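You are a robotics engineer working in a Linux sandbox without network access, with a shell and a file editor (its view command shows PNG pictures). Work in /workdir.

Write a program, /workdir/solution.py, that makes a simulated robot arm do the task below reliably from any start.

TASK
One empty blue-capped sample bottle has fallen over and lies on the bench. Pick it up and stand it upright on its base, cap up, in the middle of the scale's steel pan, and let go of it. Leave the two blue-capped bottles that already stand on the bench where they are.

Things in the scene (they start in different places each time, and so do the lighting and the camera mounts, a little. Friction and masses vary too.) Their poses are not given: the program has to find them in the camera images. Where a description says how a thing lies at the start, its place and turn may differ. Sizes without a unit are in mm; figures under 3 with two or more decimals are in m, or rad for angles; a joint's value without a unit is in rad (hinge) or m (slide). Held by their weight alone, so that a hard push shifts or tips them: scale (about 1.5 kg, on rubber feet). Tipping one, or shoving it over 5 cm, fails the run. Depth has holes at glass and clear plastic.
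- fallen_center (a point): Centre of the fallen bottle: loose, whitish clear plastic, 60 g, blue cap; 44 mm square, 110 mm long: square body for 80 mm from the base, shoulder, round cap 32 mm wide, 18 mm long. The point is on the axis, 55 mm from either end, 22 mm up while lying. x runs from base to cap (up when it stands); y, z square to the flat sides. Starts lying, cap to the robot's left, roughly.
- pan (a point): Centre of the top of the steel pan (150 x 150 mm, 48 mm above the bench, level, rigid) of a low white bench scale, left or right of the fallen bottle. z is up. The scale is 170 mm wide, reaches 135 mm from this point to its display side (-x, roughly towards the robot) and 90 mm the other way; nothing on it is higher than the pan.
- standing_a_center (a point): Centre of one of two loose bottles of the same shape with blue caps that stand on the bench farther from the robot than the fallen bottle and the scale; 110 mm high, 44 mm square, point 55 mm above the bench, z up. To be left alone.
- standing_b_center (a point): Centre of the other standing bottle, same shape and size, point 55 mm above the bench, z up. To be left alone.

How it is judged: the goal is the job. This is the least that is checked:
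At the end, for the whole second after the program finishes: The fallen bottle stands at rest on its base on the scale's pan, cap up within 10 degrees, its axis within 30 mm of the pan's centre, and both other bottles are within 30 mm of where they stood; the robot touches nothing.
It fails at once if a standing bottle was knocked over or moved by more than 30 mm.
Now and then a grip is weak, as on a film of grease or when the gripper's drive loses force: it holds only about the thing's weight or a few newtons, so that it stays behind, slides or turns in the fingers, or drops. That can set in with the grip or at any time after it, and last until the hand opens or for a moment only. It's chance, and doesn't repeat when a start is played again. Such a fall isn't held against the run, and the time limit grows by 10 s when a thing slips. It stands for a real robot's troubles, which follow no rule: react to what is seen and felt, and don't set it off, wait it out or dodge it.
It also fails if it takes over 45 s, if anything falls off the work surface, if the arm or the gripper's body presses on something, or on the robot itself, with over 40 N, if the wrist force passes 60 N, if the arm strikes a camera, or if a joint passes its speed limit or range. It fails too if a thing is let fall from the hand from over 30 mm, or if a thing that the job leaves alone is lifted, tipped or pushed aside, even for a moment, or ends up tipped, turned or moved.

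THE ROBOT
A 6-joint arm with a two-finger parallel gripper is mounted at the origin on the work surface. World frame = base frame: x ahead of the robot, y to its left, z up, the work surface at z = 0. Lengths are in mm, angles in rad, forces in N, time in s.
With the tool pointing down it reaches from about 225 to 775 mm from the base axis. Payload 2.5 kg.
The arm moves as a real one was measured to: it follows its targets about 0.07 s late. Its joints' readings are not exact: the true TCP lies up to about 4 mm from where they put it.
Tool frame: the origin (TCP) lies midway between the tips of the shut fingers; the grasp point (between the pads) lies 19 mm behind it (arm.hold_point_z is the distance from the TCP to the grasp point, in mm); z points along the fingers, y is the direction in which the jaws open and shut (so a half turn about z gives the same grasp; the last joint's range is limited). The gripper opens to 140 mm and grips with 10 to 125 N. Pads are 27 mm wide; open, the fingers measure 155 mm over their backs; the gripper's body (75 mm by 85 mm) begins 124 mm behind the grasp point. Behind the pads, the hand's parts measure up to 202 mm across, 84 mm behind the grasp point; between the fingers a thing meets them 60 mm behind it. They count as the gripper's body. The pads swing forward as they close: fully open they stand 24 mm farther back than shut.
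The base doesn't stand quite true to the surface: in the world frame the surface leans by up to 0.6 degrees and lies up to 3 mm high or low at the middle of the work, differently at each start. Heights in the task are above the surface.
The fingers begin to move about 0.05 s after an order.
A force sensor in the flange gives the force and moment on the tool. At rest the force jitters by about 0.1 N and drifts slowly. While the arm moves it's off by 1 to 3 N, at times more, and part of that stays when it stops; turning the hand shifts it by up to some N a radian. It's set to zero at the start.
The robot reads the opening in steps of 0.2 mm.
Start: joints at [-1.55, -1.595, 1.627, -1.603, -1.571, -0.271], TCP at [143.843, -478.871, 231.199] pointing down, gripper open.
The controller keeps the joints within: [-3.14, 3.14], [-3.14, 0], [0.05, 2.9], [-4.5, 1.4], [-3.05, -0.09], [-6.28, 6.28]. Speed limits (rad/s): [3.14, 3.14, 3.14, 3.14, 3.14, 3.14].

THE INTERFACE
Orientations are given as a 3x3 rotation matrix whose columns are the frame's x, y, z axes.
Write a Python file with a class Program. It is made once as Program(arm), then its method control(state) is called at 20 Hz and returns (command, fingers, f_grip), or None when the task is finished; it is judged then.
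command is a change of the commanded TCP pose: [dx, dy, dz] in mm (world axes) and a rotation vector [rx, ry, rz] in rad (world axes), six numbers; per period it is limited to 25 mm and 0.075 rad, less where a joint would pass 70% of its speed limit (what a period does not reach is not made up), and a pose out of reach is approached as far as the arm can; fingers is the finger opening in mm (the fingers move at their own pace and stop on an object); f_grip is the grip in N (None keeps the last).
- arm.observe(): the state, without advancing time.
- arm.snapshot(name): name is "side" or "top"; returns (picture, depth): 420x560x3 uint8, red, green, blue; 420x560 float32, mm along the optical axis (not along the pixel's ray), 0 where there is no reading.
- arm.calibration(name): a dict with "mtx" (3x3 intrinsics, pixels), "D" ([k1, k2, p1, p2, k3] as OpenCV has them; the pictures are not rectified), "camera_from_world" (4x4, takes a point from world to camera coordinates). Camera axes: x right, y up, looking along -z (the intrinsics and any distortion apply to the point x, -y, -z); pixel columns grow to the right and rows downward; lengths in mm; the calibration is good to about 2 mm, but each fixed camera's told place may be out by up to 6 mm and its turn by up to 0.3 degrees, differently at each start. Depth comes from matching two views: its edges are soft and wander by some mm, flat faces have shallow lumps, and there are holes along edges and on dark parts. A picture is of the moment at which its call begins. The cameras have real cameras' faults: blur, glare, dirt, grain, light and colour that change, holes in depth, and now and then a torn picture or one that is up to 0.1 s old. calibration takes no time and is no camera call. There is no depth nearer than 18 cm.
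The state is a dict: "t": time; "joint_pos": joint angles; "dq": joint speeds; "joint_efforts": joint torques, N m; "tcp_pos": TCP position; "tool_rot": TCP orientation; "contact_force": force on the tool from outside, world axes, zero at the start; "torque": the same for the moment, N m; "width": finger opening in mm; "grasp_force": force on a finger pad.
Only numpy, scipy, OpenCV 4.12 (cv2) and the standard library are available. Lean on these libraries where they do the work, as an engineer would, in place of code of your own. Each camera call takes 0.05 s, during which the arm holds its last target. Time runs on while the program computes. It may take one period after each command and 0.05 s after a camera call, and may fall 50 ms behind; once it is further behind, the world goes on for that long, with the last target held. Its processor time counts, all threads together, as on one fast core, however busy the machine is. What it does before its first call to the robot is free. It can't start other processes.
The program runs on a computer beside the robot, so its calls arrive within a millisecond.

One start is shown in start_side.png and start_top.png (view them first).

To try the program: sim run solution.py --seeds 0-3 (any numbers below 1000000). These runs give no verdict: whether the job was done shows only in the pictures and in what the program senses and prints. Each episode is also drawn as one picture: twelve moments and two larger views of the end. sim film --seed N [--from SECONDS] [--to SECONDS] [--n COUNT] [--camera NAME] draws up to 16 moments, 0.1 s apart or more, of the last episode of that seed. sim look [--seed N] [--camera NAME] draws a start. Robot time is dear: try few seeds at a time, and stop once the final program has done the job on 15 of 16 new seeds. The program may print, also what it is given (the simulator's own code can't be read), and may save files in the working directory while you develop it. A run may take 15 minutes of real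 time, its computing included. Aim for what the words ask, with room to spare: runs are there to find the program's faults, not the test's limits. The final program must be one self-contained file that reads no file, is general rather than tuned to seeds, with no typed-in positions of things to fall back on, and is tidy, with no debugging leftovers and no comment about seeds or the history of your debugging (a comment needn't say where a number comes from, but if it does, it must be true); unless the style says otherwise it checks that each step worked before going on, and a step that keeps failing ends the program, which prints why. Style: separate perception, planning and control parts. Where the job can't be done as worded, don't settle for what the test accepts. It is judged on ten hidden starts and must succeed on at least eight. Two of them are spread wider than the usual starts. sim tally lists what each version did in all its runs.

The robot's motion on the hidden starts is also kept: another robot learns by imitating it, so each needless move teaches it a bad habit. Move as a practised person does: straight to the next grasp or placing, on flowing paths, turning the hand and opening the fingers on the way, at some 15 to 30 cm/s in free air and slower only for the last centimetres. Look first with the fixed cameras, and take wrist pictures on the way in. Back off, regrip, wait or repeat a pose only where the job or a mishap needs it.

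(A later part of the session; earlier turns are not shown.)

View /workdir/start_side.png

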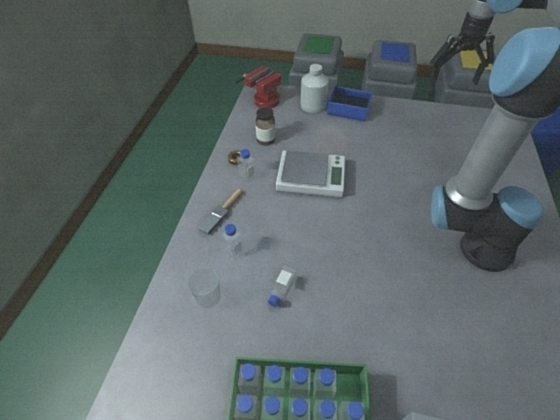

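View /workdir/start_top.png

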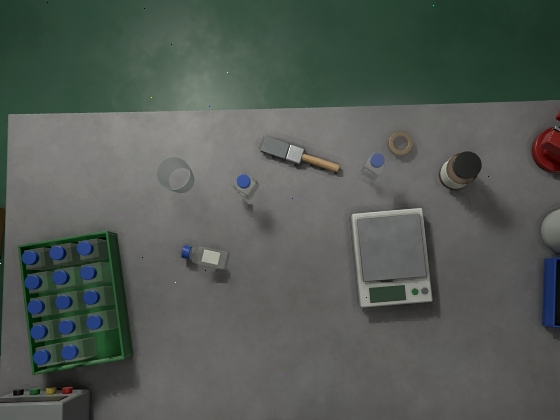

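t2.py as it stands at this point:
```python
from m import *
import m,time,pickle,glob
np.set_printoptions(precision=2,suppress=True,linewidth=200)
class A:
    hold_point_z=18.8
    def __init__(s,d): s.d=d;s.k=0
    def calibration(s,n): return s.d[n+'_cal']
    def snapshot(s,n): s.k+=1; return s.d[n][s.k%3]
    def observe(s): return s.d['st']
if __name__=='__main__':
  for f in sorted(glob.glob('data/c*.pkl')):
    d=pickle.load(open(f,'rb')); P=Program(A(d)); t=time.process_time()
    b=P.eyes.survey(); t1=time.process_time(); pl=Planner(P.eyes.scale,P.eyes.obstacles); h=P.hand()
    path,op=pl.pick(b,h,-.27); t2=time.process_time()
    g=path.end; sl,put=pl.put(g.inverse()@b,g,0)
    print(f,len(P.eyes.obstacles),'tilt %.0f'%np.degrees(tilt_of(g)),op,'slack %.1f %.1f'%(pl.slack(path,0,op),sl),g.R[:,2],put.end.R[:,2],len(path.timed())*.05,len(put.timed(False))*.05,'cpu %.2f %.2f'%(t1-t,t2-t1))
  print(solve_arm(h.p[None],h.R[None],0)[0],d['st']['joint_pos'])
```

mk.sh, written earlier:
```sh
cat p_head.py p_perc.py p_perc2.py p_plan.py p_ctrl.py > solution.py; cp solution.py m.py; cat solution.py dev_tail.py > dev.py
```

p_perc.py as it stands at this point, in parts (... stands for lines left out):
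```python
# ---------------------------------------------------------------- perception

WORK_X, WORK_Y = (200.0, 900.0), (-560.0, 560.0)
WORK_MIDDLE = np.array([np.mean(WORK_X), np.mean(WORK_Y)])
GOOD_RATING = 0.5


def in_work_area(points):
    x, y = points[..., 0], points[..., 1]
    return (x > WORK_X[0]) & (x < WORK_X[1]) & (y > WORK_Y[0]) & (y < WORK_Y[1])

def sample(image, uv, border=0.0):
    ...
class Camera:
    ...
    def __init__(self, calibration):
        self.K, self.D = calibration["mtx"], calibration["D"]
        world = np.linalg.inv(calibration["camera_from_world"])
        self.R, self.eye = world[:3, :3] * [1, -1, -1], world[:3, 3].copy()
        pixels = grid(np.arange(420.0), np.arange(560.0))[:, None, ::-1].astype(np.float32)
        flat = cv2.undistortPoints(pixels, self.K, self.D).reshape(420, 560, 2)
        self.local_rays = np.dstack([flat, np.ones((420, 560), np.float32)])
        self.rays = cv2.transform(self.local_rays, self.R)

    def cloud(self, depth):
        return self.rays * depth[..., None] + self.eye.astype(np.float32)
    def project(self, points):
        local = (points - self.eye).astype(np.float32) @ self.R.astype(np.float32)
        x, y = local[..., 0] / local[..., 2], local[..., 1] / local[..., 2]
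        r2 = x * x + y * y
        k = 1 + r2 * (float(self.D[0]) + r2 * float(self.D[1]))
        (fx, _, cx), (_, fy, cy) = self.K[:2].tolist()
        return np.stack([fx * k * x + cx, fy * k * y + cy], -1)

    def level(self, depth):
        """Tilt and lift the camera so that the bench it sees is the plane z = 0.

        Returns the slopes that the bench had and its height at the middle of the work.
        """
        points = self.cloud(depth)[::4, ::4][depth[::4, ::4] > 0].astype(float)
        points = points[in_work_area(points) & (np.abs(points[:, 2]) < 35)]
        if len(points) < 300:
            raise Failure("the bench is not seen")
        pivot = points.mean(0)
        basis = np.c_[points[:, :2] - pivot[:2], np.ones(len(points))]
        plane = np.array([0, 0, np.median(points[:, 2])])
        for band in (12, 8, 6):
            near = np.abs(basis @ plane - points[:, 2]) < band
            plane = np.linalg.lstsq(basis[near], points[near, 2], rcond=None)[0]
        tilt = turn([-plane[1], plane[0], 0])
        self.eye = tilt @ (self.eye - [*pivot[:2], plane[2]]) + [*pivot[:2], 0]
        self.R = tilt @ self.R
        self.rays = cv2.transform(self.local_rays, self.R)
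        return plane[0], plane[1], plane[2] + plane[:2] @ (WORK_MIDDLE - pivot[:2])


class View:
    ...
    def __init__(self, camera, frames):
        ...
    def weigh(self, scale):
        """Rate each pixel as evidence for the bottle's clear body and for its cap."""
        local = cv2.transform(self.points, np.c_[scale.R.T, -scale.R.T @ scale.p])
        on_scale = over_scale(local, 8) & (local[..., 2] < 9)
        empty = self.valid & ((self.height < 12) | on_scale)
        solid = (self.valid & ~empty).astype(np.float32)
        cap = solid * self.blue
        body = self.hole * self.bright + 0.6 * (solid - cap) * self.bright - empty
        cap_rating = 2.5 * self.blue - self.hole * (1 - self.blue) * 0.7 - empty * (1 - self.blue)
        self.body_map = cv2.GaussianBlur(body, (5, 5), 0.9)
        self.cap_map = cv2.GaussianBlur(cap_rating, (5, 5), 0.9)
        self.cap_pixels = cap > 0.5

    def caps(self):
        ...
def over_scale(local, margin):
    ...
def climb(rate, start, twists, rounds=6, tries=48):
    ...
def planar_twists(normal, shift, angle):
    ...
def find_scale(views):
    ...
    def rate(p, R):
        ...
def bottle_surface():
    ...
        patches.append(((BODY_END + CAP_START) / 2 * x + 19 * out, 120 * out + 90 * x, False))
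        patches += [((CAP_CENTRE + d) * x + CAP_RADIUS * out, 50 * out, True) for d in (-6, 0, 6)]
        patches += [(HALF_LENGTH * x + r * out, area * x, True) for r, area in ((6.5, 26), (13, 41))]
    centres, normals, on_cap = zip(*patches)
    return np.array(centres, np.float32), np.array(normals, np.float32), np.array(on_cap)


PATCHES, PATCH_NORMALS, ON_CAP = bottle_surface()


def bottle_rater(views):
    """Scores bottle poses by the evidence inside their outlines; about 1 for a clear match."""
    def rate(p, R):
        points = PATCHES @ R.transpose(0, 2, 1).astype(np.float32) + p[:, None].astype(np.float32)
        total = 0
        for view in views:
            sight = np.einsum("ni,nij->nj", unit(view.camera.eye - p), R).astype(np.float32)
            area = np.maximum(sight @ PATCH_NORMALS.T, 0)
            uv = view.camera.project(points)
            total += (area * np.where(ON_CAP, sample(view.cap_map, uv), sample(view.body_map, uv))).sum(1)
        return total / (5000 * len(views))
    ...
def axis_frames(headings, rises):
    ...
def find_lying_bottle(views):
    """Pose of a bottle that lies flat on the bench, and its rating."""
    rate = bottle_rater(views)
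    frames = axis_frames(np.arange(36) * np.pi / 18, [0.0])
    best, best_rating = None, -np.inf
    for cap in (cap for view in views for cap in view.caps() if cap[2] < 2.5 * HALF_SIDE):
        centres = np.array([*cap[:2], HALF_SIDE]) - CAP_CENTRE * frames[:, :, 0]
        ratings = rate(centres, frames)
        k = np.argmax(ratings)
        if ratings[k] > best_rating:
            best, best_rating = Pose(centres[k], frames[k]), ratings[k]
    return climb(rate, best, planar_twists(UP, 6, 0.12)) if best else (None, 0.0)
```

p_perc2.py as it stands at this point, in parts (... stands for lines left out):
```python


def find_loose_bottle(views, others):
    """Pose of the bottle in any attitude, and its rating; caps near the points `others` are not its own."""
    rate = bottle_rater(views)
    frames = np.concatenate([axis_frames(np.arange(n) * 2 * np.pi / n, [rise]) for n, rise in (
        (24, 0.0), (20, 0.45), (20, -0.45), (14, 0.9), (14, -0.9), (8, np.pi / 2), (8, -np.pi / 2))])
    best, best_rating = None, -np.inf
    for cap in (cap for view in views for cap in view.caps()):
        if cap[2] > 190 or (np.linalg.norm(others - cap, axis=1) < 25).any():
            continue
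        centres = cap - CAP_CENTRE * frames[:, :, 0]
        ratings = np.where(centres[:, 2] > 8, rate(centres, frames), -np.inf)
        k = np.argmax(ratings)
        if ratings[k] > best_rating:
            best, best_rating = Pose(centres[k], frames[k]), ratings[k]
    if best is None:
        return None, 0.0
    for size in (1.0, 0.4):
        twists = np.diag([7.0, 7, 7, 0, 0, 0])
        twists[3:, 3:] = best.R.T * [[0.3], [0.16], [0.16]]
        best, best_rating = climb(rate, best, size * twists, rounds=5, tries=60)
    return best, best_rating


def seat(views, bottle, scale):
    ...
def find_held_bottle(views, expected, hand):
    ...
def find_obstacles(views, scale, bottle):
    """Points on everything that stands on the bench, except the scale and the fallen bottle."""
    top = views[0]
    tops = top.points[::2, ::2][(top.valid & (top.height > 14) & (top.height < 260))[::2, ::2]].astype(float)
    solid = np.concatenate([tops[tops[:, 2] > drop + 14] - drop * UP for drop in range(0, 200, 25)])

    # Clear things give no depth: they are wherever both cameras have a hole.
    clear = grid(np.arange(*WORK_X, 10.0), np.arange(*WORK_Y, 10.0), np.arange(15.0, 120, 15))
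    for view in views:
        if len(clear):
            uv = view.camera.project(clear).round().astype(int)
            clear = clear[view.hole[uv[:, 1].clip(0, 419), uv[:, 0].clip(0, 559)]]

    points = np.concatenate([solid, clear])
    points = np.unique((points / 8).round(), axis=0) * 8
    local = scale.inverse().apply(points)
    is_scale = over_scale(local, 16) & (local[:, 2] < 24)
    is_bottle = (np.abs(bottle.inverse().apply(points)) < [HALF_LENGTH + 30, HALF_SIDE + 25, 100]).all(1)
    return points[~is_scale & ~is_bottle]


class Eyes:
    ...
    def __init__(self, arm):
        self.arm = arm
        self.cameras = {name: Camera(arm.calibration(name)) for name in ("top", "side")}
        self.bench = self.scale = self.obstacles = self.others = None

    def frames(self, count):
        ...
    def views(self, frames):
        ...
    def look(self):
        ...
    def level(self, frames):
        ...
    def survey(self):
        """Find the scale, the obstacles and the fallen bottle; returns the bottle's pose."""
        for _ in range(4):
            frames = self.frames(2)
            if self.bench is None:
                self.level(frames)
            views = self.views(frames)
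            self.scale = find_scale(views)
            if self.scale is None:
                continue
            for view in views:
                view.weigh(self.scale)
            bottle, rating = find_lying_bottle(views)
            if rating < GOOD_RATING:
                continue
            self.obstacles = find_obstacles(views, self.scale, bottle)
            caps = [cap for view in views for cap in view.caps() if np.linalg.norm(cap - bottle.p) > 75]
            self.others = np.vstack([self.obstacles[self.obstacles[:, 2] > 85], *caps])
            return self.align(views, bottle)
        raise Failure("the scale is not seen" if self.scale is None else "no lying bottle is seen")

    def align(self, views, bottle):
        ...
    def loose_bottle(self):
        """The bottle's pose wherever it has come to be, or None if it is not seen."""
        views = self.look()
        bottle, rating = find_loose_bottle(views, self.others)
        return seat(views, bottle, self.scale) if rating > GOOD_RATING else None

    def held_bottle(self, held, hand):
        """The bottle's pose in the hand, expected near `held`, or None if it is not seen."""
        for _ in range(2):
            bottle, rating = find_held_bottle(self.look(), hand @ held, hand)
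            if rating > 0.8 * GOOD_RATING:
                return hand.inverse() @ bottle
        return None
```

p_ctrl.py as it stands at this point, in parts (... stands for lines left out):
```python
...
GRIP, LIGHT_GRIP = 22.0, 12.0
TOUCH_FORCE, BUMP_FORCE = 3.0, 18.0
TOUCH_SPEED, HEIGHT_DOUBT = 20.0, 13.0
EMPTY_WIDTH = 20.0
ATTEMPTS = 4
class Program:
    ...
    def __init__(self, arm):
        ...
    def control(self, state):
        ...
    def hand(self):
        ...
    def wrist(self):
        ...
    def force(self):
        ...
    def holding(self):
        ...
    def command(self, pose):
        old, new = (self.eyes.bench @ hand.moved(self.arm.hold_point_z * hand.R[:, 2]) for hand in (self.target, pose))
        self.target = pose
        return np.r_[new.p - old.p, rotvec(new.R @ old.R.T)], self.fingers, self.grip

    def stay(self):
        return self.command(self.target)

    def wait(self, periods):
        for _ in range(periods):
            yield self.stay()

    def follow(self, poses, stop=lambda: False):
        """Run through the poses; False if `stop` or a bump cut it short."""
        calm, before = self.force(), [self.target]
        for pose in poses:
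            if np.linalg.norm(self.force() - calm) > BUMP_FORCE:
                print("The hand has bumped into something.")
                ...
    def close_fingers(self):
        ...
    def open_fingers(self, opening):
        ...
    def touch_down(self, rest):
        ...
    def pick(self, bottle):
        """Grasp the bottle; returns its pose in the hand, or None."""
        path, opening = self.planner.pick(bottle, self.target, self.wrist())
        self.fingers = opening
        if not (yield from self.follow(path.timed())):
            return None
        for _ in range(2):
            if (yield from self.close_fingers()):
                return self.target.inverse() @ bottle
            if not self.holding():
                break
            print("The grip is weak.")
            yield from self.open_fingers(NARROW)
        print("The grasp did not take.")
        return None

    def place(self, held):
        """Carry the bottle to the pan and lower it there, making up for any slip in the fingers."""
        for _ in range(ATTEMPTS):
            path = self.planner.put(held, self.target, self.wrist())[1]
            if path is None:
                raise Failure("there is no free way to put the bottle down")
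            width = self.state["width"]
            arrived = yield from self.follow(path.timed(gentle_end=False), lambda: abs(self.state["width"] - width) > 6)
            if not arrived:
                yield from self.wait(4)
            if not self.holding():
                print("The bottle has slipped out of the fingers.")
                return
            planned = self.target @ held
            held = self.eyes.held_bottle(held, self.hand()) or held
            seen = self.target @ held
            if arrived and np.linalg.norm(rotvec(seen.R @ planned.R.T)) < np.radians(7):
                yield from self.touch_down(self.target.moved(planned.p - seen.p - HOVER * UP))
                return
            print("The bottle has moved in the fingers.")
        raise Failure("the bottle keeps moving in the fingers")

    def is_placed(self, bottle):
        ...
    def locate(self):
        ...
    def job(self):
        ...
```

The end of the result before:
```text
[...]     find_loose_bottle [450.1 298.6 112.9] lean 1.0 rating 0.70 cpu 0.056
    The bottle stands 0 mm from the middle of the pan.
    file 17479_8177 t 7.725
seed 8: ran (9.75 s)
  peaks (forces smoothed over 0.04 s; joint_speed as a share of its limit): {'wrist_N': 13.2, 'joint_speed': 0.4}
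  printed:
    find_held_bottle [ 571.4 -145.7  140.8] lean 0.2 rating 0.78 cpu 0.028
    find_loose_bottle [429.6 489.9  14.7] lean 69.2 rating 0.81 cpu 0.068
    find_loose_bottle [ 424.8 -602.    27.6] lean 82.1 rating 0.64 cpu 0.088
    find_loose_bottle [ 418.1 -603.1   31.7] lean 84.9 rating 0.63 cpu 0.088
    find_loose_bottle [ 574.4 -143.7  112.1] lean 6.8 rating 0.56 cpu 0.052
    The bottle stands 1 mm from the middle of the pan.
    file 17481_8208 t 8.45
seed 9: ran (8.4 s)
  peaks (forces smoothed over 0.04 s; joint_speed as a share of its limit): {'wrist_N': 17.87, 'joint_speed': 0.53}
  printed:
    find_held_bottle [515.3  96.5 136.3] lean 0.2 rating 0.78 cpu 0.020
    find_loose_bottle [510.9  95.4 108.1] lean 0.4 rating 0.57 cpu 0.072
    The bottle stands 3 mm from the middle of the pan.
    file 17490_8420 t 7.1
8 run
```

```bash
cd /workdir; cat > sh.py <<'E'
import pickle,sys,dbg,m
from m import *
class A:
    def __init__(s,d): s.d=d
    def calibration(s,n): return s.d['cal'][n]
rows=[]
for name in sys.argv[1:]:
    name,*ks=name.split(':')
    d=pickle.load(open('data/r%s.pkl'%name,'rb')); e=Eyes(A(d)); it=iter(d['shots'])
    e.frames=lambda n: next(it)[1]
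    b=e.survey()
    for k,(st,fr) in enumerate(it):
        if ks and str(k) not in ks: continue
        vs=e.views(fr)
        for v in vs: v.weigh(e.scale)
        b,r=find_loose_bottle(vs,e.others); print(name,st['t'],b and b.p,r)
        rows.append(np.hstack([dbg.draw(m,v,f[0][0],[b] if b else [],None,e.scale.p+55*UP,35,4) for v,f in zip(vs,fr)]))
cv2.imwrite('pics/z.png',np.vstack(rows))
E
python3 sh.py 17449_6990:1:3 17481_8208:1:4 17474_7913:1 17490_8420:1
```

View /workdir/pics/z.png

```text
17449_6990 7.1 [578.98188283 510.66852652  19.14839672] 1.0544317960739136
17449_6990 7.4 [561.47610966  86.55331797 110.92740475] 0.5709065198898315
17481_8208 7.9 [429.61190698 489.94570964  14.71410831] 0.8141309022903442
17481_8208 8.35 [ 574.39861271 -143.66520471  112.06031016] 0.5622571110725403
17474_7913 8.0583 [546.08193648 -69.43191657 109.7316919 ] 0.5992448925971985
17490_8420 7.0 [510.92888313  95.41954262 108.12681924] 0.5709805488586426
```

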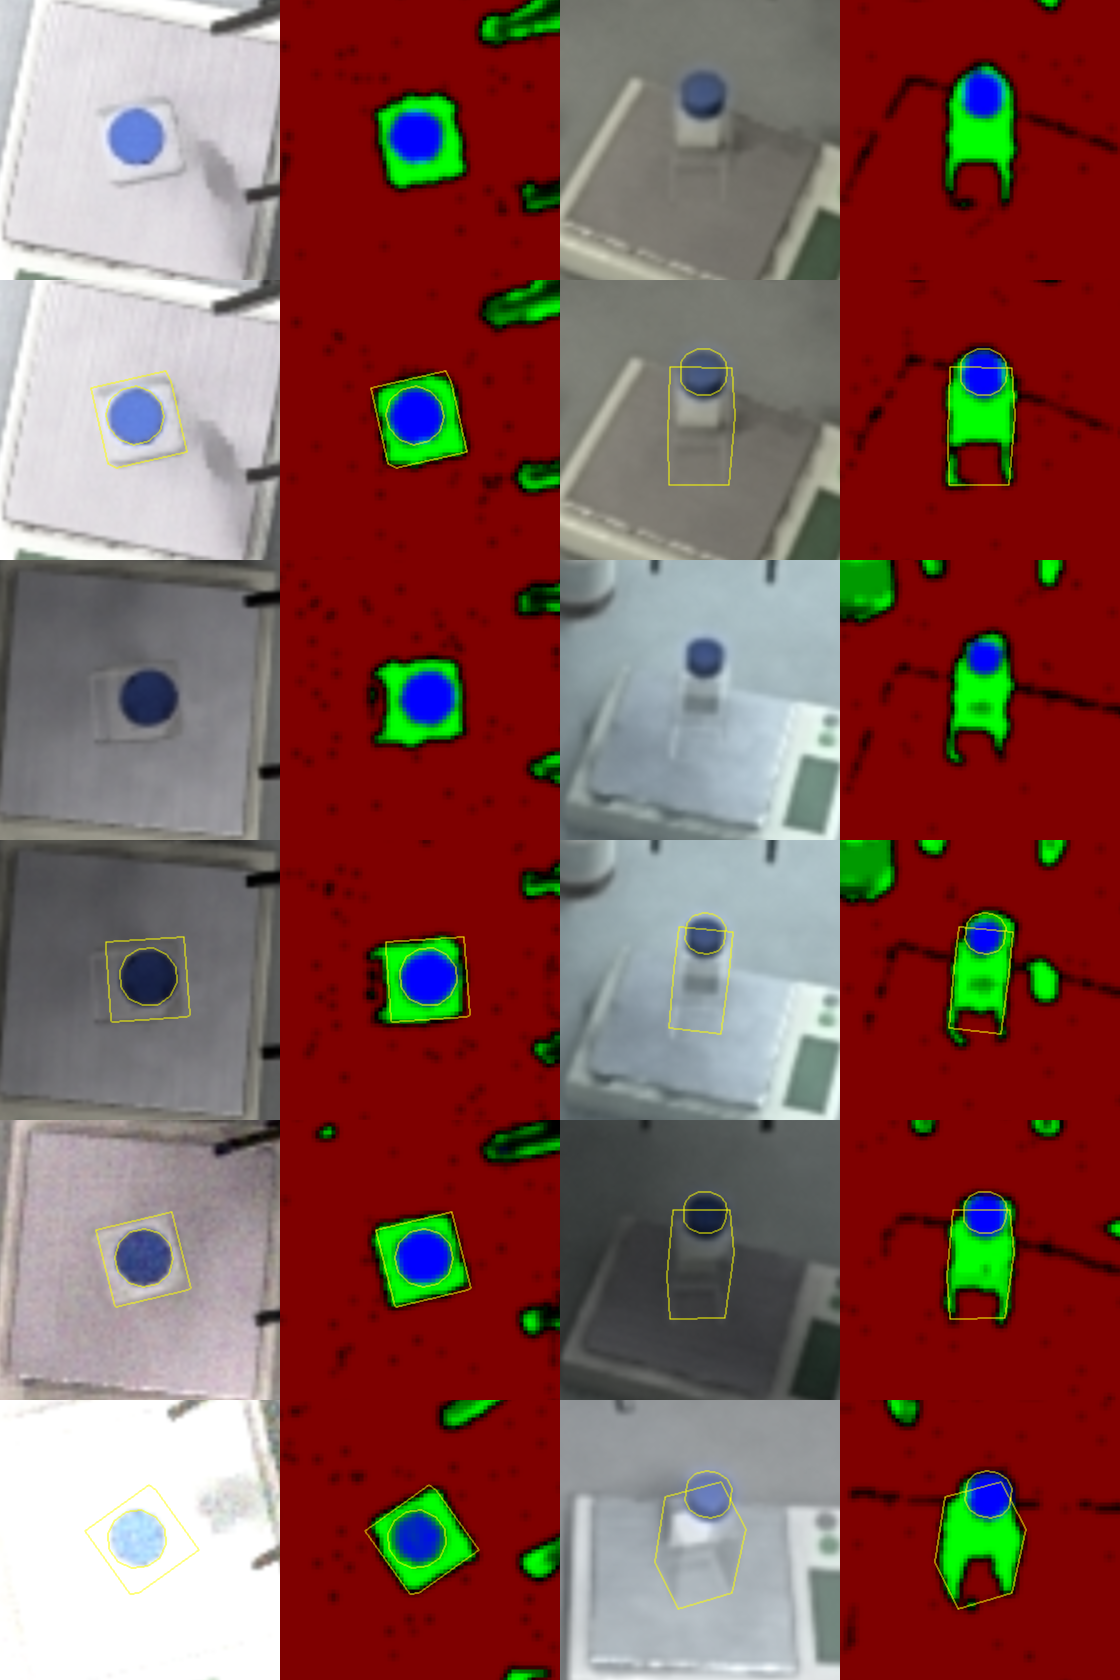

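```bash
cd /workdir; cat > rp.py <<'E'
def rep(f,*pairs):
    s=open(f).read()
    for a,b in pairs:
        assert s.count(a)==1,(f,a)
        s=s.replace(a,b)
    open(f,'w').write(s)
E
python3 - <<'E'
from rp import rep
rep('p_perc.py',
("        self.rays = cv2.transform(self.local_rays, self.R)\n\n    def cloud","        self.rays = cv2.transform(self.local_rays, self.R)\n        self.uncluttered = np.ones((420, 560), np.float32)\n\n    def cloud"),
("    def level(self, depth):",'''    def ignore(self, points):
        """From now on, take no evidence from the pixels around these points."""
        u, v = self.project(points).round().astype(int).T
        inside = (u >= 0) & (u < 560) & (v >= 0) & (v < 420)
        self.uncluttered[v[inside], u[inside]] = 0
        self.uncluttered = cv2.erode(self.uncluttered, np.ones((7, 7)))

    def level(self, depth):'''),
("""        self.body_map = cv2.GaussianBlur(body, (5, 5), 0.9)
        self.cap_map = cv2.GaussianBlur(cap_rating, (5, 5), 0.9)
        self.cap_pixels = cap > 0.5
""","""        usable = np.maximum(self.camera.uncluttered, empty)
        self.body_map = cv2.GaussianBlur(body * usable, (5, 5), 0.9)
        self.cap_map = cv2.GaussianBlur(cap_rating * usable, (5, 5), 0.9)
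        self.cap_pixels = cap * usable > 0.5
        self.empty = empty.astype(np.float32)
"""),
("PATCHES, PATCH_NORMALS, ON_CAP = bottle_surface()\n","PATCHES, PATCH_NORMALS, ON_CAP = bottle_surface()\nON_BASE = PATCH_NORMALS[:, 0] < 0\n"),
("""            area = np.maximum(sight @ PATCH_NORMALS.T, 0)
            uv = view.camera.project(points)
            total += (area * np.where(ON_CAP, sample(view.cap_map, uv), sample(view.body_map, uv))).sum(1)
""","""            area = sight @ PATCH_NORMALS.T
            uv = view.camera.project(points)
            evidence = np.where(ON_CAP, sample(view.cap_map, uv), sample(view.body_map, uv))
            total += (np.maximum(area, 0) * evidence).sum(1)
            # The depth camera may see the support through a standing bottle's base: that is not held against it.
            total += (R[:, 2, 0] > 0.95) * (np.minimum(area, 0) * np.minimum(evidence, 0))[:, ON_BASE].sum(1)
"""),
("""    best, best_rating = None, -np.inf
    for cap in (cap for view in views for cap in view.caps() if cap[2] < 2.5 * HALF_SIDE):
        centres = np.array([*cap[:2], HALF_SIDE]) - CAP_CENTRE * frames[:, :, 0]
        ratings = rate(centres, frames)
        k = np.argmax(ratings)
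        if ratings[k] > best_rating:
            best, best_rating = Pose(centres[k], frames[k]), ratings[k]
""","""    angles = np.arange(32) * np.pi / 16
    ring = np.c_[85 * np.cos(angles), 52 * np.sin(angles), np.full(32, -HALF_SIDE)]
    best, best_rating = None, -np.inf
    for cap in (cap for view in views for cap in view.caps() if cap[2] < 2.5 * HALF_SIDE):
        centres = np.array([*cap[:2], HALF_SIDE]) - CAP_CENTRE * frames[:, :, 0]
        ratings = rate(centres, frames)
        k = np.argmax(ratings)
        bottle = Pose(centres[k], frames[k])
        free = max(sample(view.empty, view.camera.project(bottle.apply(ring))).mean() for view in views)
        if free > 0.65 and ratings[k] + free > best_rating:
            best, best_rating = bottle, ratings[k] + free
"""),
("lies flat on the bench, and its rating","lies flat with free bench around it, and its rating"),
)
rep('p_perc2.py',
('def find_loose_bottle(views, others):\n    """Pose of the bottle in any attitude, and its rating; caps near the points `others` are not its own."""','def find_loose_bottle(views):\n    """Pose of the bottle in any attitude, and its rating."""'),
("""    for cap in (cap for view in views for cap in view.caps()):
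        if cap[2] > 190 or (np.linalg.norm(others - cap, axis=1) < 25).any():
            continue
""","""    for cap in (cap for view in views for cap in view.caps() if cap[2] < PAN_HEIGHT + 2.5 * HALF_LENGTH):
"""),
("self.obstacles = self.others = None","self.obstacles = None"),
("""            caps = [cap for view in views for cap in view.caps() if np.linalg.norm(cap - bottle.p) > 75]
            self.others = np.vstack([self.obstacles[self.obstacles[:, 2] > 85], *caps])
            return self.align(views, bottle)
""","""            bottle = self.align(views, bottle)
            for camera in self.cameras.values():
                camera.ignore(self.obstacles)
            return bottle
"""),
("find_loose_bottle(views, self.others)","find_loose_bottle(views)"),
)
E
sed -i 's/vs,e.others/vs/' sh.py; sh mk.sh; cat > t4.py <<'E'
import pickle,glob,m,sys
from m import *
np.set_printoptions(precision=1,suppress=True,linewidth=200)
class A:
    def __init__(s,d): s.d=d
    def calibration(s,n): return s.d['cal'][n]
ims=[]
for f in sorted(glob.glob('data/r*.pkl')):
    d=pickle.load(open(f,'rb')); e=Eyes(A(d)); it=iter(d['shots'])
    e.frames=lambda n: next(it)[1]
    b=e.survey(); out=[]
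    ims.append(np.hstack([(d['shots'][0][1][i][0][0][:,:,::-1]*np.dstack([c.uncluttered]*2+[c.uncluttered*0+1])).astype(np.uint8) for i,c in enumerate(e.cameras.values())]))
    for k,(st,fr) in enumerate(it):
        vs=e.views(fr)
        for v in vs: v.weigh(e.scale)
        b,r=find_loose_bottle(vs); out.append('%s %.0f %.2f'%(b.p-e.scale.p,np.degrees(lean_of(b)),r))
        if k==0:
            h=Pose(*[l for l in d['log'] if l[0]['t']<=st['t']+1e-6][-1][3])
            for v in vs:
                bb,r=find_held_bottle([v],b,h); out.append('(%.0f %.2f)'%(np.degrees(lean_of(bb)),r))
    print(f[6:-4],' | '.join(out))
cv2.imwrite('pics/z.png',np.vstack(ims[2:5]))
E
python3 t4.py;  OMP_NUM_THREADS=1 python3 t2.py | cut -c1-60
```

View /workdir/pics/z.png

```text
17241_4898 [-2.1 -2.5 80.5] 1 0.85 | (4 0.60) | (1 1.12) | [ 0.   0.1 56.5] 0 0.82
17241_4899 [-2.   2.3 80.3] 1 0.84 | (2 0.68) | (1 1.00) | [-0.4 -1.2 61.7] 0 0.80
data/c00.pkl 6070 tilt 45 86.0 slack 6.9 2.0 [-0.48 -0.52 -0
data/c01.pkl 7170 tilt 45 86.0 slack 11.4 2.0 [-0.35 -0.61 -
data/c02.pkl 7220 tilt 45 86.0 slack 11.4 2.0 [-0.31 -0.64 -
data/c03.pkl 7572 tilt 45 86.0 slack 11.4 2.0 [ 0.16 -0.69 -
data/c04.pkl 6305 tilt 45 86.0 slack 11.4 2.0 [ 0.57 -0.42 -
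data/c05.pkl 6194 tilt 45 86.0 slack 11.4 2.0 [ 0.17 -0.69 -
data/c06.pkl 7260 tilt 45 86.0 slack 11.4 2.0 [-0.35 -0.61 -
data/c07.pkl 6850 tilt 45 86.0 slack 11.4 2.0 [-0.35 -0.61 -
data/c08.pkl 7720 tilt 45 86.0 slack 11.4 2.0 [ 0.07 -0.7  -
data/c09.pkl 8673 tilt 45 86.0 slack 11.4 2.0 [-0.52 -0.48 -
data/c10.pkl 6992 tilt 45 86.0 slack 11.4 2.0 [-0.38 -0.59 -
data/c11.pkl 7186 tilt 45 86.0 slack 11.4 2.0 [ 0.33 -0.63 -
[[-1.56 -1.6   1.63 -1.61 -1.56 -0.28]] [-1.55 -1.59  1.63 -
Traceback (most recent call last):
  File "/workdir/t4.py", line 16, in <module>
    b,r=find_loose_bottle(vs); out.append('%s %.0f %.2f'%(b.p-e.scale.p,np.degrees(lean_of(b)),r))
                                                          ^^^
AttributeError: 'NoneType' object has no attribute 'p'
```

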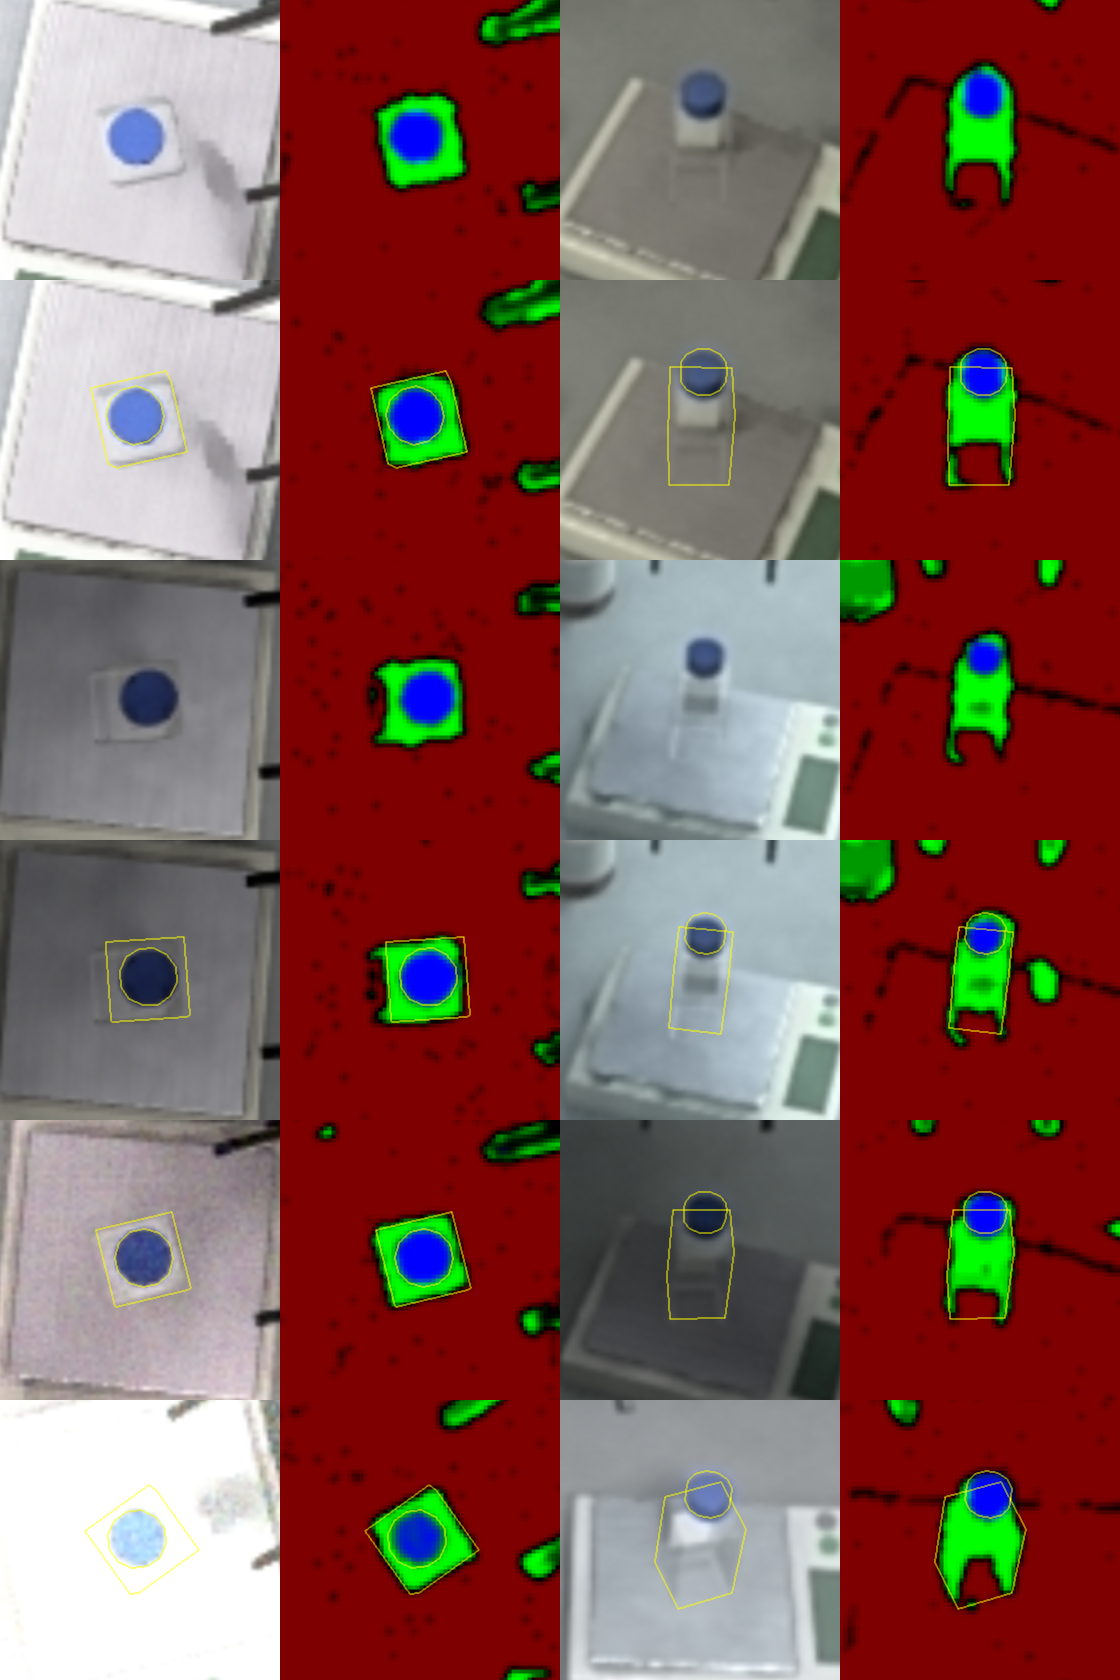

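```bash
cd /workdir; sed -i 's/PAN_HEIGHT + 2.5 \* HALF_LENGTH/PAN_HEIGHT + 3 * HALF_LENGTH/' p_perc2.py; sh mk.sh; python3 t4.py
```

View /workdir/pics/z.png

```text
17241_4898 [-2.1 -2.5 80.5] 1 0.85 | (4 0.60) | (1 1.12) | [ 0.   0.1 56.5] 0 0.82
17241_4899 [-2.   2.3 80.3] 1 0.84 | (2 0.68) | (1 1.00) | [-0.4 -1.2 61.7] 0 0.80
17449_6990 [-0.5 -1.3 94.2] 3 0.80 | (7 0.61) | (1 1.00) | [-0.7 -0.5 62.1] 1 0.65 | [-0.5 -1.4 60.5] 1 0.65 | [-0.5  0.2 60.8] 1 0.65
17449_6991 [ 5.7  2.3 84.6] 1 0.91 | (1 0.64) | (2 1.17) | [ 0.7 -0.2 60. ] 0 0.83
17449_6993 [-1.2 -1.9 89.5] 1 0.80 | (3 0.62) | (2 1.01) | [ 0.4  0.5 59.9] 0 0.70
17450_6992 [-6.3 -7.4 82.6] 2 0.91 | (1 0.72) | (3 1.13) | [-0.9 -1.6 57.5] 1 0.84
17474_7913 [-3.2 -2.3 88.4] 3 0.80 | (4 0.61) | (3 1.02) | [-1.2 -0.1 58.7] 3 0.66
17479_8177 [-2.7 -4.3 92.5] 2 0.85 | (6 0.75) | (1 0.96) | [ 0.4 -0.1 63.9] 1 0.75
17481_8208 [-3.9 -2.7 95.3] 3 0.82 | (4 0.65) | (2 1.00) | [-0.4 -0.1 60.1] 2 0.62 | [-0.4 -1.  59.7] 2 0.60 | [-0.6  0.  61.8] 2 0.61 | [-0.1  0.4 60.5] 1 0.61
17490_8420 [ 4.3 -2.6 87.2] 2 0.78 | (3 0.49) | (2 1.10) | [-0.6 -2.5 58.9] 1 0.62
```

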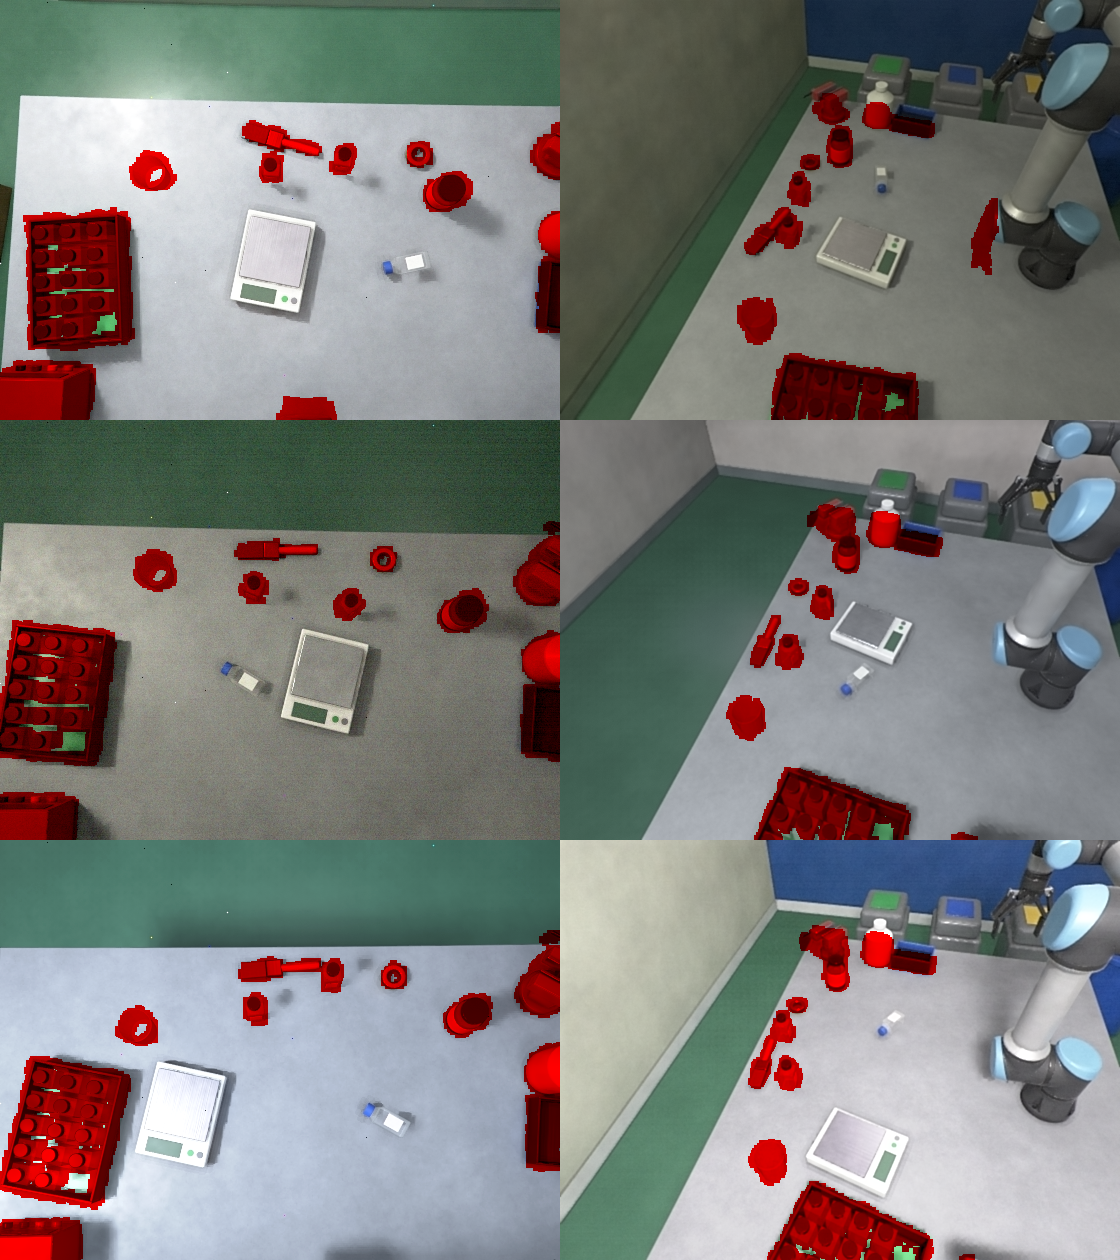

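```bash
cd /workdir; cat > t5.py <<'E'
import pickle,glob,m,sys
from m import *
class A:
    def __init__(s,d): s.d=d
    def calibration(s,n): return s.d['cal'][n]
for f in sorted(glob.glob('data/r*.pkl')):
    d=pickle.load(open(f,'rb')); e=Eyes(A(d)); it=iter(d['shots'])
    e.frames=lambda n: next(it)[1]
    b=e.survey(); L=d['log']
    g=Pose(*[l for l in L if l[1] and l[1][1]==0][0][2]); held=g.inverse()@b
    st,fr=next(it); vs=e.views(fr)
    for v in vs: v.weigh(e.scale)
    k=[i for i,l in enumerate(L) if l[0]['t']<=st['t']+1e-6][-1]
    R=st['tool_rot'];h=e.bench.inverse()@Pose(st['tcp_pos']-18.8*R[:,2],R)
    bb,r=find_held_bottle(vs,h@held,h)
    fz=np.array([l[0]['contact_force'][2] for l in L])
    j=next(i for i in range(k+3,len(L)) if fz[i]-np.median(fz[max(k+1,i-10):i])>3 or i==len(L)-1)
    zc=L[j][3][0][2]
    top=vs[0]; m_=top.cap_pixels&(np.linalg.norm(top.points-bb.p-55*UP,axis=-1)<30); m_=cv2.erode(m_.astype(np.uint8),np.ones((3,3)))>0
    loc=e.scale.inverse().apply(top.points); pm=(abs(loc[...,0])<65)&(abs(loc[...,1])<65)&(abs(loc[...,2])<9)&top.valid
    gap=np.median(top.height[m_])-np.median(top.height[pm])-110
    print(f[6:-4],'contact %.1f kin 100 cam %.1f depth %.1f'%(zc,h.p[2]-(bb.p[2]-103),h.p[2]-gap),'dt %.2f'%(L[j][0]['t']-st['t']),fz[j-3:j+4].round(1))
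E
python3 t5.py
```

```text
17241_4898 contact 106.3 kin 100 cam 104.4 depth 106.9 dt 0.80 [ 2.6  2.8  4.   6.2 14.6  3.4  3.5]
17241_4899 contact 109.6 kin 100 cam 103.3 depth 109.7 dt 0.65 [-3.8 -3.4 -3.1 19.8 28.7 -2.9 -3.2]
17449_6990 contact 96.0 kin 100 cam 93.3 depth 93.9 dt 1.05 [-1.1 -1.2 -0.4 14.5 14.   0.8  0.4]
17449_6991 contact 105.6 kin 100 cam 102.0 depth 105.6 dt 0.90 [-1.9 -1.5 -1.8 11.  11.  -0.8 -0.3]
17449_6993 contact 101.0 kin 100 cam 96.8 depth 100.3 dt 0.95 [-0.5 -0.6 -0.7  9.3 10.3 -0.   0.2]
17450_6992 contact 99.9 kin 100 cam 101.0 depth 106.5 dt 1.15 [ 0.6  0.4  0.3  7.5  7.8 -1.1 -0.5]
17474_7913 contact 100.4 kin 100 cam 98.7 depth 101.8 dt 1.05 [ 1.3  2.1  2.  20.7 19.1  3.4  2.7]
17479_8177 contact 102.2 kin 100 cam 94.6 depth 100.3 dt 0.80 [ 0.3 -0.6 -0.2 10.3 11.4  0.8  0.2]
17481_8208 contact 95.4 kin 100 cam 95.7 depth 98.8 dt 1.10 [-2.8 -2.9 -2.9 11.9 10.3 -1.8 -2.4]
17490_8420 contact 103.3 kin 100 cam 98.8 depth 104.1 dt 0.90 [-2.6 -2.7 -1.7 17.7 15.5 -0.7 -0.9]
```

```bash
cd /workdir; python3 - <<'E'
from rp import rep
rep('p_perc.py',("(200.0, 900.0)","(230.0, 900.0)"),("GOOD_RATING = 0.5","GOOD_RATING, FAIR_RATING = 0.5, 0.4"))
rep('p_perc2.py',
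("""        if len(clear):
            uv = view.camera.project(clear).round().astype(int)
            clear = clear[view.hole[uv[:, 1].clip(0, 419), uv[:, 0].clip(0, 559)]]
""","""        outline = cv2.convexHull(view.camera.project(bottle.apply(1.15 * PATCHES)).round().astype(np.int32))
        hole = cv2.fillConvexPoly(view.hole.astype(np.uint8), outline, 0) > 0
        u, v = view.camera.project(clear).round().astype(int).T
        clear = clear[hole[v.clip(0, 419), u.clip(0, 559)]]
"""),
("    is_scale = over_scale(local, 16) & (local[:, 2] < 24)\n","    is_scale = over_scale(local, 0) | (over_scale(local, 16) & (local[:, 2] < 24))\n    is_robot = np.hypot(points[:, 0], points[:, 1]) < WORK_X[0] + 10\n"),
("points[~is_scale & ~is_bottle]","points[~(is_scale | is_bottle | is_robot)]"),
("except the scale and the fallen bottle","except the robot, the scale and the fallen bottle"),
("self.scale) if rating > GOOD_RATING","self.scale) if rating > FAIR_RATING"),
("0.8 * GOOD_RATING","FAIR_RATING"),
)
E
sh mk.sh; cat > fault_tail.py <<'E'

_Q=Program
class Program(_Q):
    t0=None; n=0
    def pick(s,b):
        print('%.2f pick'%s.state['t'],b.p.round(),b.R[:,0].round(2))
        held=yield from super().pick(b)
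        print('%.2f grasp tilt %.0f'%(s.state['t'],np.degrees(tilt_of(s.target))),s.target.p.round(),s.state['width'])
        if held and s.t0 is None:
            s.t0=s.state['t']
            if KIND=='turn':
                r=Pose(np.zeros(3),turn([0,np.radians(VAL)*np.sign(held.R[1,1]),0])); held=r@held
        return held
    def control(s,st):
        r=super().control(st)
        if r and KIND=='drop' and s.t0 and VAL<=st['t']-s.t0<VAL+0.17: r=(r[0],60.,r[2])
        return r
E
cat > fr.sh <<'E'
(cat dev.py; echo "KIND,VAL='$1',$2"; cat fault_tail.py) > f_$1_$3.py; sim run f_$1_$3.py --seeds $3-$3 | grep -v '^1 run'
E
sh fr.sh drop 0.02 10; sh fr.sh drop 0.7 2; sh fr.sh drop 1.2 0; sh fr.sh turn 30 11
```

```text
seed 10: ran (9.7 s)
  peaks (forces smoothed over 0.04 s; joint_speed as a share of its limit): {'wrist_N': 14.8, 'joint_speed': 0.48}
  printed:
    0.00 pick [548.  68.  22.] [0.75 0.67 0.  ]
    3.85 grasp tilt 45 [546.  66.  30.] 43.541999999999994
    find_held_bottle [548.4  69.7  22.5] lean 89.6 rating 0.54 cpu 0.016
    The bottle has moved in the fingers.
    find_held_bottle [ 489.3 -236.6  131.4] lean 3.9 rating 0.99 cpu 0.024
    find_loose_bottle [ 491.1 -234.9  106. ] lean 1.1 rating 0.89 cpu 0.048
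    The bottle stands 1 mm from the middle of the pan.
    file 17679_15375 t 8.4
seed 10 drawn, picture: /workdir/pics/film_23_10.png
seed 2: ran (15.35 s)
  peaks (forces smoothed over 0.04 s; joint_speed as a share of its limit): {'wrist_N': 8.51, 'joint_speed': 0.51}
  printed:
    0.00 pick [572. 140.  22.] [0.5  0.87 0.  ]
    4.00 grasp tilt 45 [570. 137.  30.] 43.365
    find_held_bottle [590.4  63.1 159.1] lean 67.5 rating 0.16 cpu 0.024
    find_held_bottle [590.   62.5 157.4] lean 67.6 rating 0.07 cpu 0.016
    The bottle has moved in the fingers.
    The bottle has slipped out of the fingers.
    find_loose_bottle [599.3 212.   29.8] lean 84.7 rating 0.72 cpu 0.040
    find_loose_bottle [598.9 212.7  30.9] lean 84.0 rating 0.74 cpu 0.060
    6.75 pick [602. 207.  22.] [-0.94  0.35  0.  ]
    9.45 grasp tilt 45 [605. 206.  30.] 43.365
    find_held_bottle [595.5 -64.  141.5] lean 2.5 rating 0.87 cpu 0.020
    find_loose_bottle [591.2 -64.1 107.6] lean 0.2 rating 0.89 cpu 0.044
    The bottle stands 2 mm from the middle of the pan.
    file 17720_16451 t 14.05
seed 2 drawn, picture: /workdir/pics/film_24_2.png
seed 0: ran (14.95 s)
  peaks (forces smoothed over 0.04 s; joint_speed as a share of its limit): {'wrist_N': 6.09, 'joint_speed': 0.47}
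  printed:
    0.00 pick [626. 164.  22.] [0.68 0.73 0.  ]
    4.20 grasp tilt 45 [623. 162.  30.] 43.541999999999994
    find_held_bottle [589.1  27.3 106. ] lean 27.1 rating 0.82 cpu 0.036
    The bottle has moved in the fingers.
    The bottle has slipped out of the fingers.
    find_loose_bottle [611.6 144.7  20.2] lean 90.4 rating 1.10 cpu 0.036
    find_loose_bottle [611.7 145.3  21. ] lean 89.3 rating 1.10 cpu 0.040
    7.35 pick [611. 146.  22.] [0.69 0.72 0.  ]
    9.65 grasp tilt 45 [609. 143.  30.] 43.541999999999994
    find_held_bottle [575.2 -43.4 131.1] lean 0.3 rating 0.83 cpu 0.016
    find_loose_bottle [576.1 -42.5 104.4] lean 0.5 rating 0.87 cpu 0.040
    The bottle stands 1 mm from the middle of the pan.
    file 17765_17732 t 13.65
seed 0 drawn, picture: /workdir/pics/film_25_0.png
seed 11: ran (12.85 s)
  peaks (forces smoothed over 0.04 s; joint_speed as a share of its limit): {'wrist_N': 12.26, 'joint_speed': 0.48}
  printed:
    0.00 pick [495.  95.  22.] [0.54 0.84 0.  ]
    3.80 grasp tilt 45 [493.  92.  30.] 43.365
    The bottle has slipped out of the fingers.
    find_loose_bottle [504.7  93.4  25.5] lean 89.6 rating 0.90 cpu 0.032
    find_loose_bottle [504.9  93.8  25.2] lean 89.8 rating 0.91 cpu 0.028
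    5.75 pick [505.  92.  22.] [0.68 0.73 0.  ]
    7.25 grasp tilt 45 [503.  90.  30.] 43.541999999999994
    find_held_bottle [ 401.4 -207.6  140.5] lean 1.8 rating 0.74 cpu 0.012
    find_loose_bottle [ 403.1 -206.1  104.8] lean 1.5 rating 0.62 cpu 0.052
    The bottle stands 1 mm from the middle of the pan.
    file 17799_18907 t 11.55
seed 11 drawn, picture: /workdir/pics/film_26_11.png
```

```bash
cd /workdir; python3 - <<'E'
from rp import rep
rep('p_ctrl.py',("yield from self.wait(4)","yield from self.close_fingers()"),
("""    def wait(self, periods):
        for _ in range(periods):
            yield self.stay()

""",""))
E
sh mk.sh; (sh fr.sh turn 30 3 >o1 & sh fr.sh turn -55 4 >o2 & sh fr.sh drop 1.65 7 >o3 & sh fr.sh drop 1.35 6 >o4 & wait); cat o1 o2 o3 o4
```

View /workdir/pics/film_24_2.png

```text
seed 3: ran (10.05 s)
  peaks (forces smoothed over 0.04 s; joint_speed as a share of its limit): {'wrist_N': 9.9, 'joint_speed': 0.51}
  printed:
    0.00 pick [ 541. -237.   22.] [-0.23  0.97  0.  ]
    3.00 grasp tilt 45 [ 541. -240.   30.] 43.365
    find_held_bottle [562.3  72.6 138.5] lean 17.5 rating 0.93 cpu 0.012
    The bottle has moved in the fingers.
    find_held_bottle [560.6  91.1 136.3] lean 10.1 rating 0.87 cpu 0.016
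    The bottle has moved in the fingers.
    find_held_bottle [560.4  86.6 135.6] lean 0.5 rating 0.77 cpu 0.016
    find_loose_bottle [559.3  89.  109. ] lean 0.3 rating 0.76 cpu 0.036
    The bottle stands 3 mm from the middle of the pan.
    file 17860_20197 t 8.75
seed 3 drawn, picture: /workdir/pics/film_28_3.png
seed 4: ran (11.46 s, 0.06 s of it while the program computed)
  peaks (forces smoothed over 0.04 s; joint_speed as a share of its limit): {'wrist_N': 9.66, 'joint_speed': 0.44}
  printed:
    0.00 pick [596. 114.  22.] [0.44 0.9  0.  ]
    4.01 grasp tilt 45 [595. 111.  30.] 43.541999999999994
    find_held_bottle [ 618.6 -266.7  130.5] lean 62.8 rating 0.49 cpu 0.033
    The bottle has moved in the fingers.
    find_held_bottle [ 619.  -269.4  131.2] lean 8.0 rating 0.98 cpu 0.016
    The bottle has moved in the fingers.
    find_held_bottle [ 623.6 -264.3  130.1] lean 0.5 rating 0.91 cpu 0.020
    find_loose_bottle [ 619.6 -262.9  104. ] lean 1.4 rating 0.95 cpu 0.048
    The bottle stands 3 mm from the middle of the pan.
    file 17860_20203 t 10.1583
seed 4 drawn, picture: /workdir/pics/film_29_4.png
seed 7: ran (14.51 s, 0.06 s of it while the program computed)
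  peaks (forces smoothed over 0.04 s; joint_speed as a share of its limit): {'wrist_N': 6.36, 'joint_speed': 0.52}
  printed:
    0.00 pick [ 578. -216.   22.] [0.5  0.87 0.  ]
    3.31 grasp tilt 45 [ 577. -219.   30.] 43.365
    The bottle has slipped out of the fingers.
    find_loose_bottle [567.5 131.5  23.4] lean 92.2 rating 1.10 cpu 0.056
    find_loose_bottle [567.9 131.4  23.9] lean 89.0 rating 1.11 cpu 0.044
    6.71 pick [568. 131.  22.] [ 0.98  0.17 -0.  ]
    9.21 grasp tilt 45 [565. 131.  30.] 43.541999999999994
    find_held_bottle [447.8 297.5 141.2] lean 0.4 rating 0.74 cpu 0.016
    find_loose_bottle [450.8 298.  111.7] lean 0.4 rating 0.78 cpu 0.052
    The bottle stands 2 mm from the middle of the pan.
    file 17860_20198 t 13.2083
seed 7 drawn, picture: /workdir/pics/film_27_7.png
seed 6: ran (8.4 s, 0.05 s of it while the program computed)
  peaks (forces smoothed over 0.04 s; joint_speed as a share of its limit): {'wrist_N': 5.59, 'joint_speed': 0.38}
  printed:
    0.00 pick [547. 174.  22.] [-0.24  0.97  0.  ]
    4.05 grasp tilt 45 [548. 171.  30.] 43.541999999999994
    The bottle has slipped out of the fingers.
    find_loose_bottle [551.9 -62.8 105.9] lean 0.4 rating 0.80 cpu 0.063
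    The bottle stands 8 mm from the middle of the pan.
    file 17860_20207 t 7.1
seed 6 drawn, picture: /workdir/pics/film_30_6.png
```

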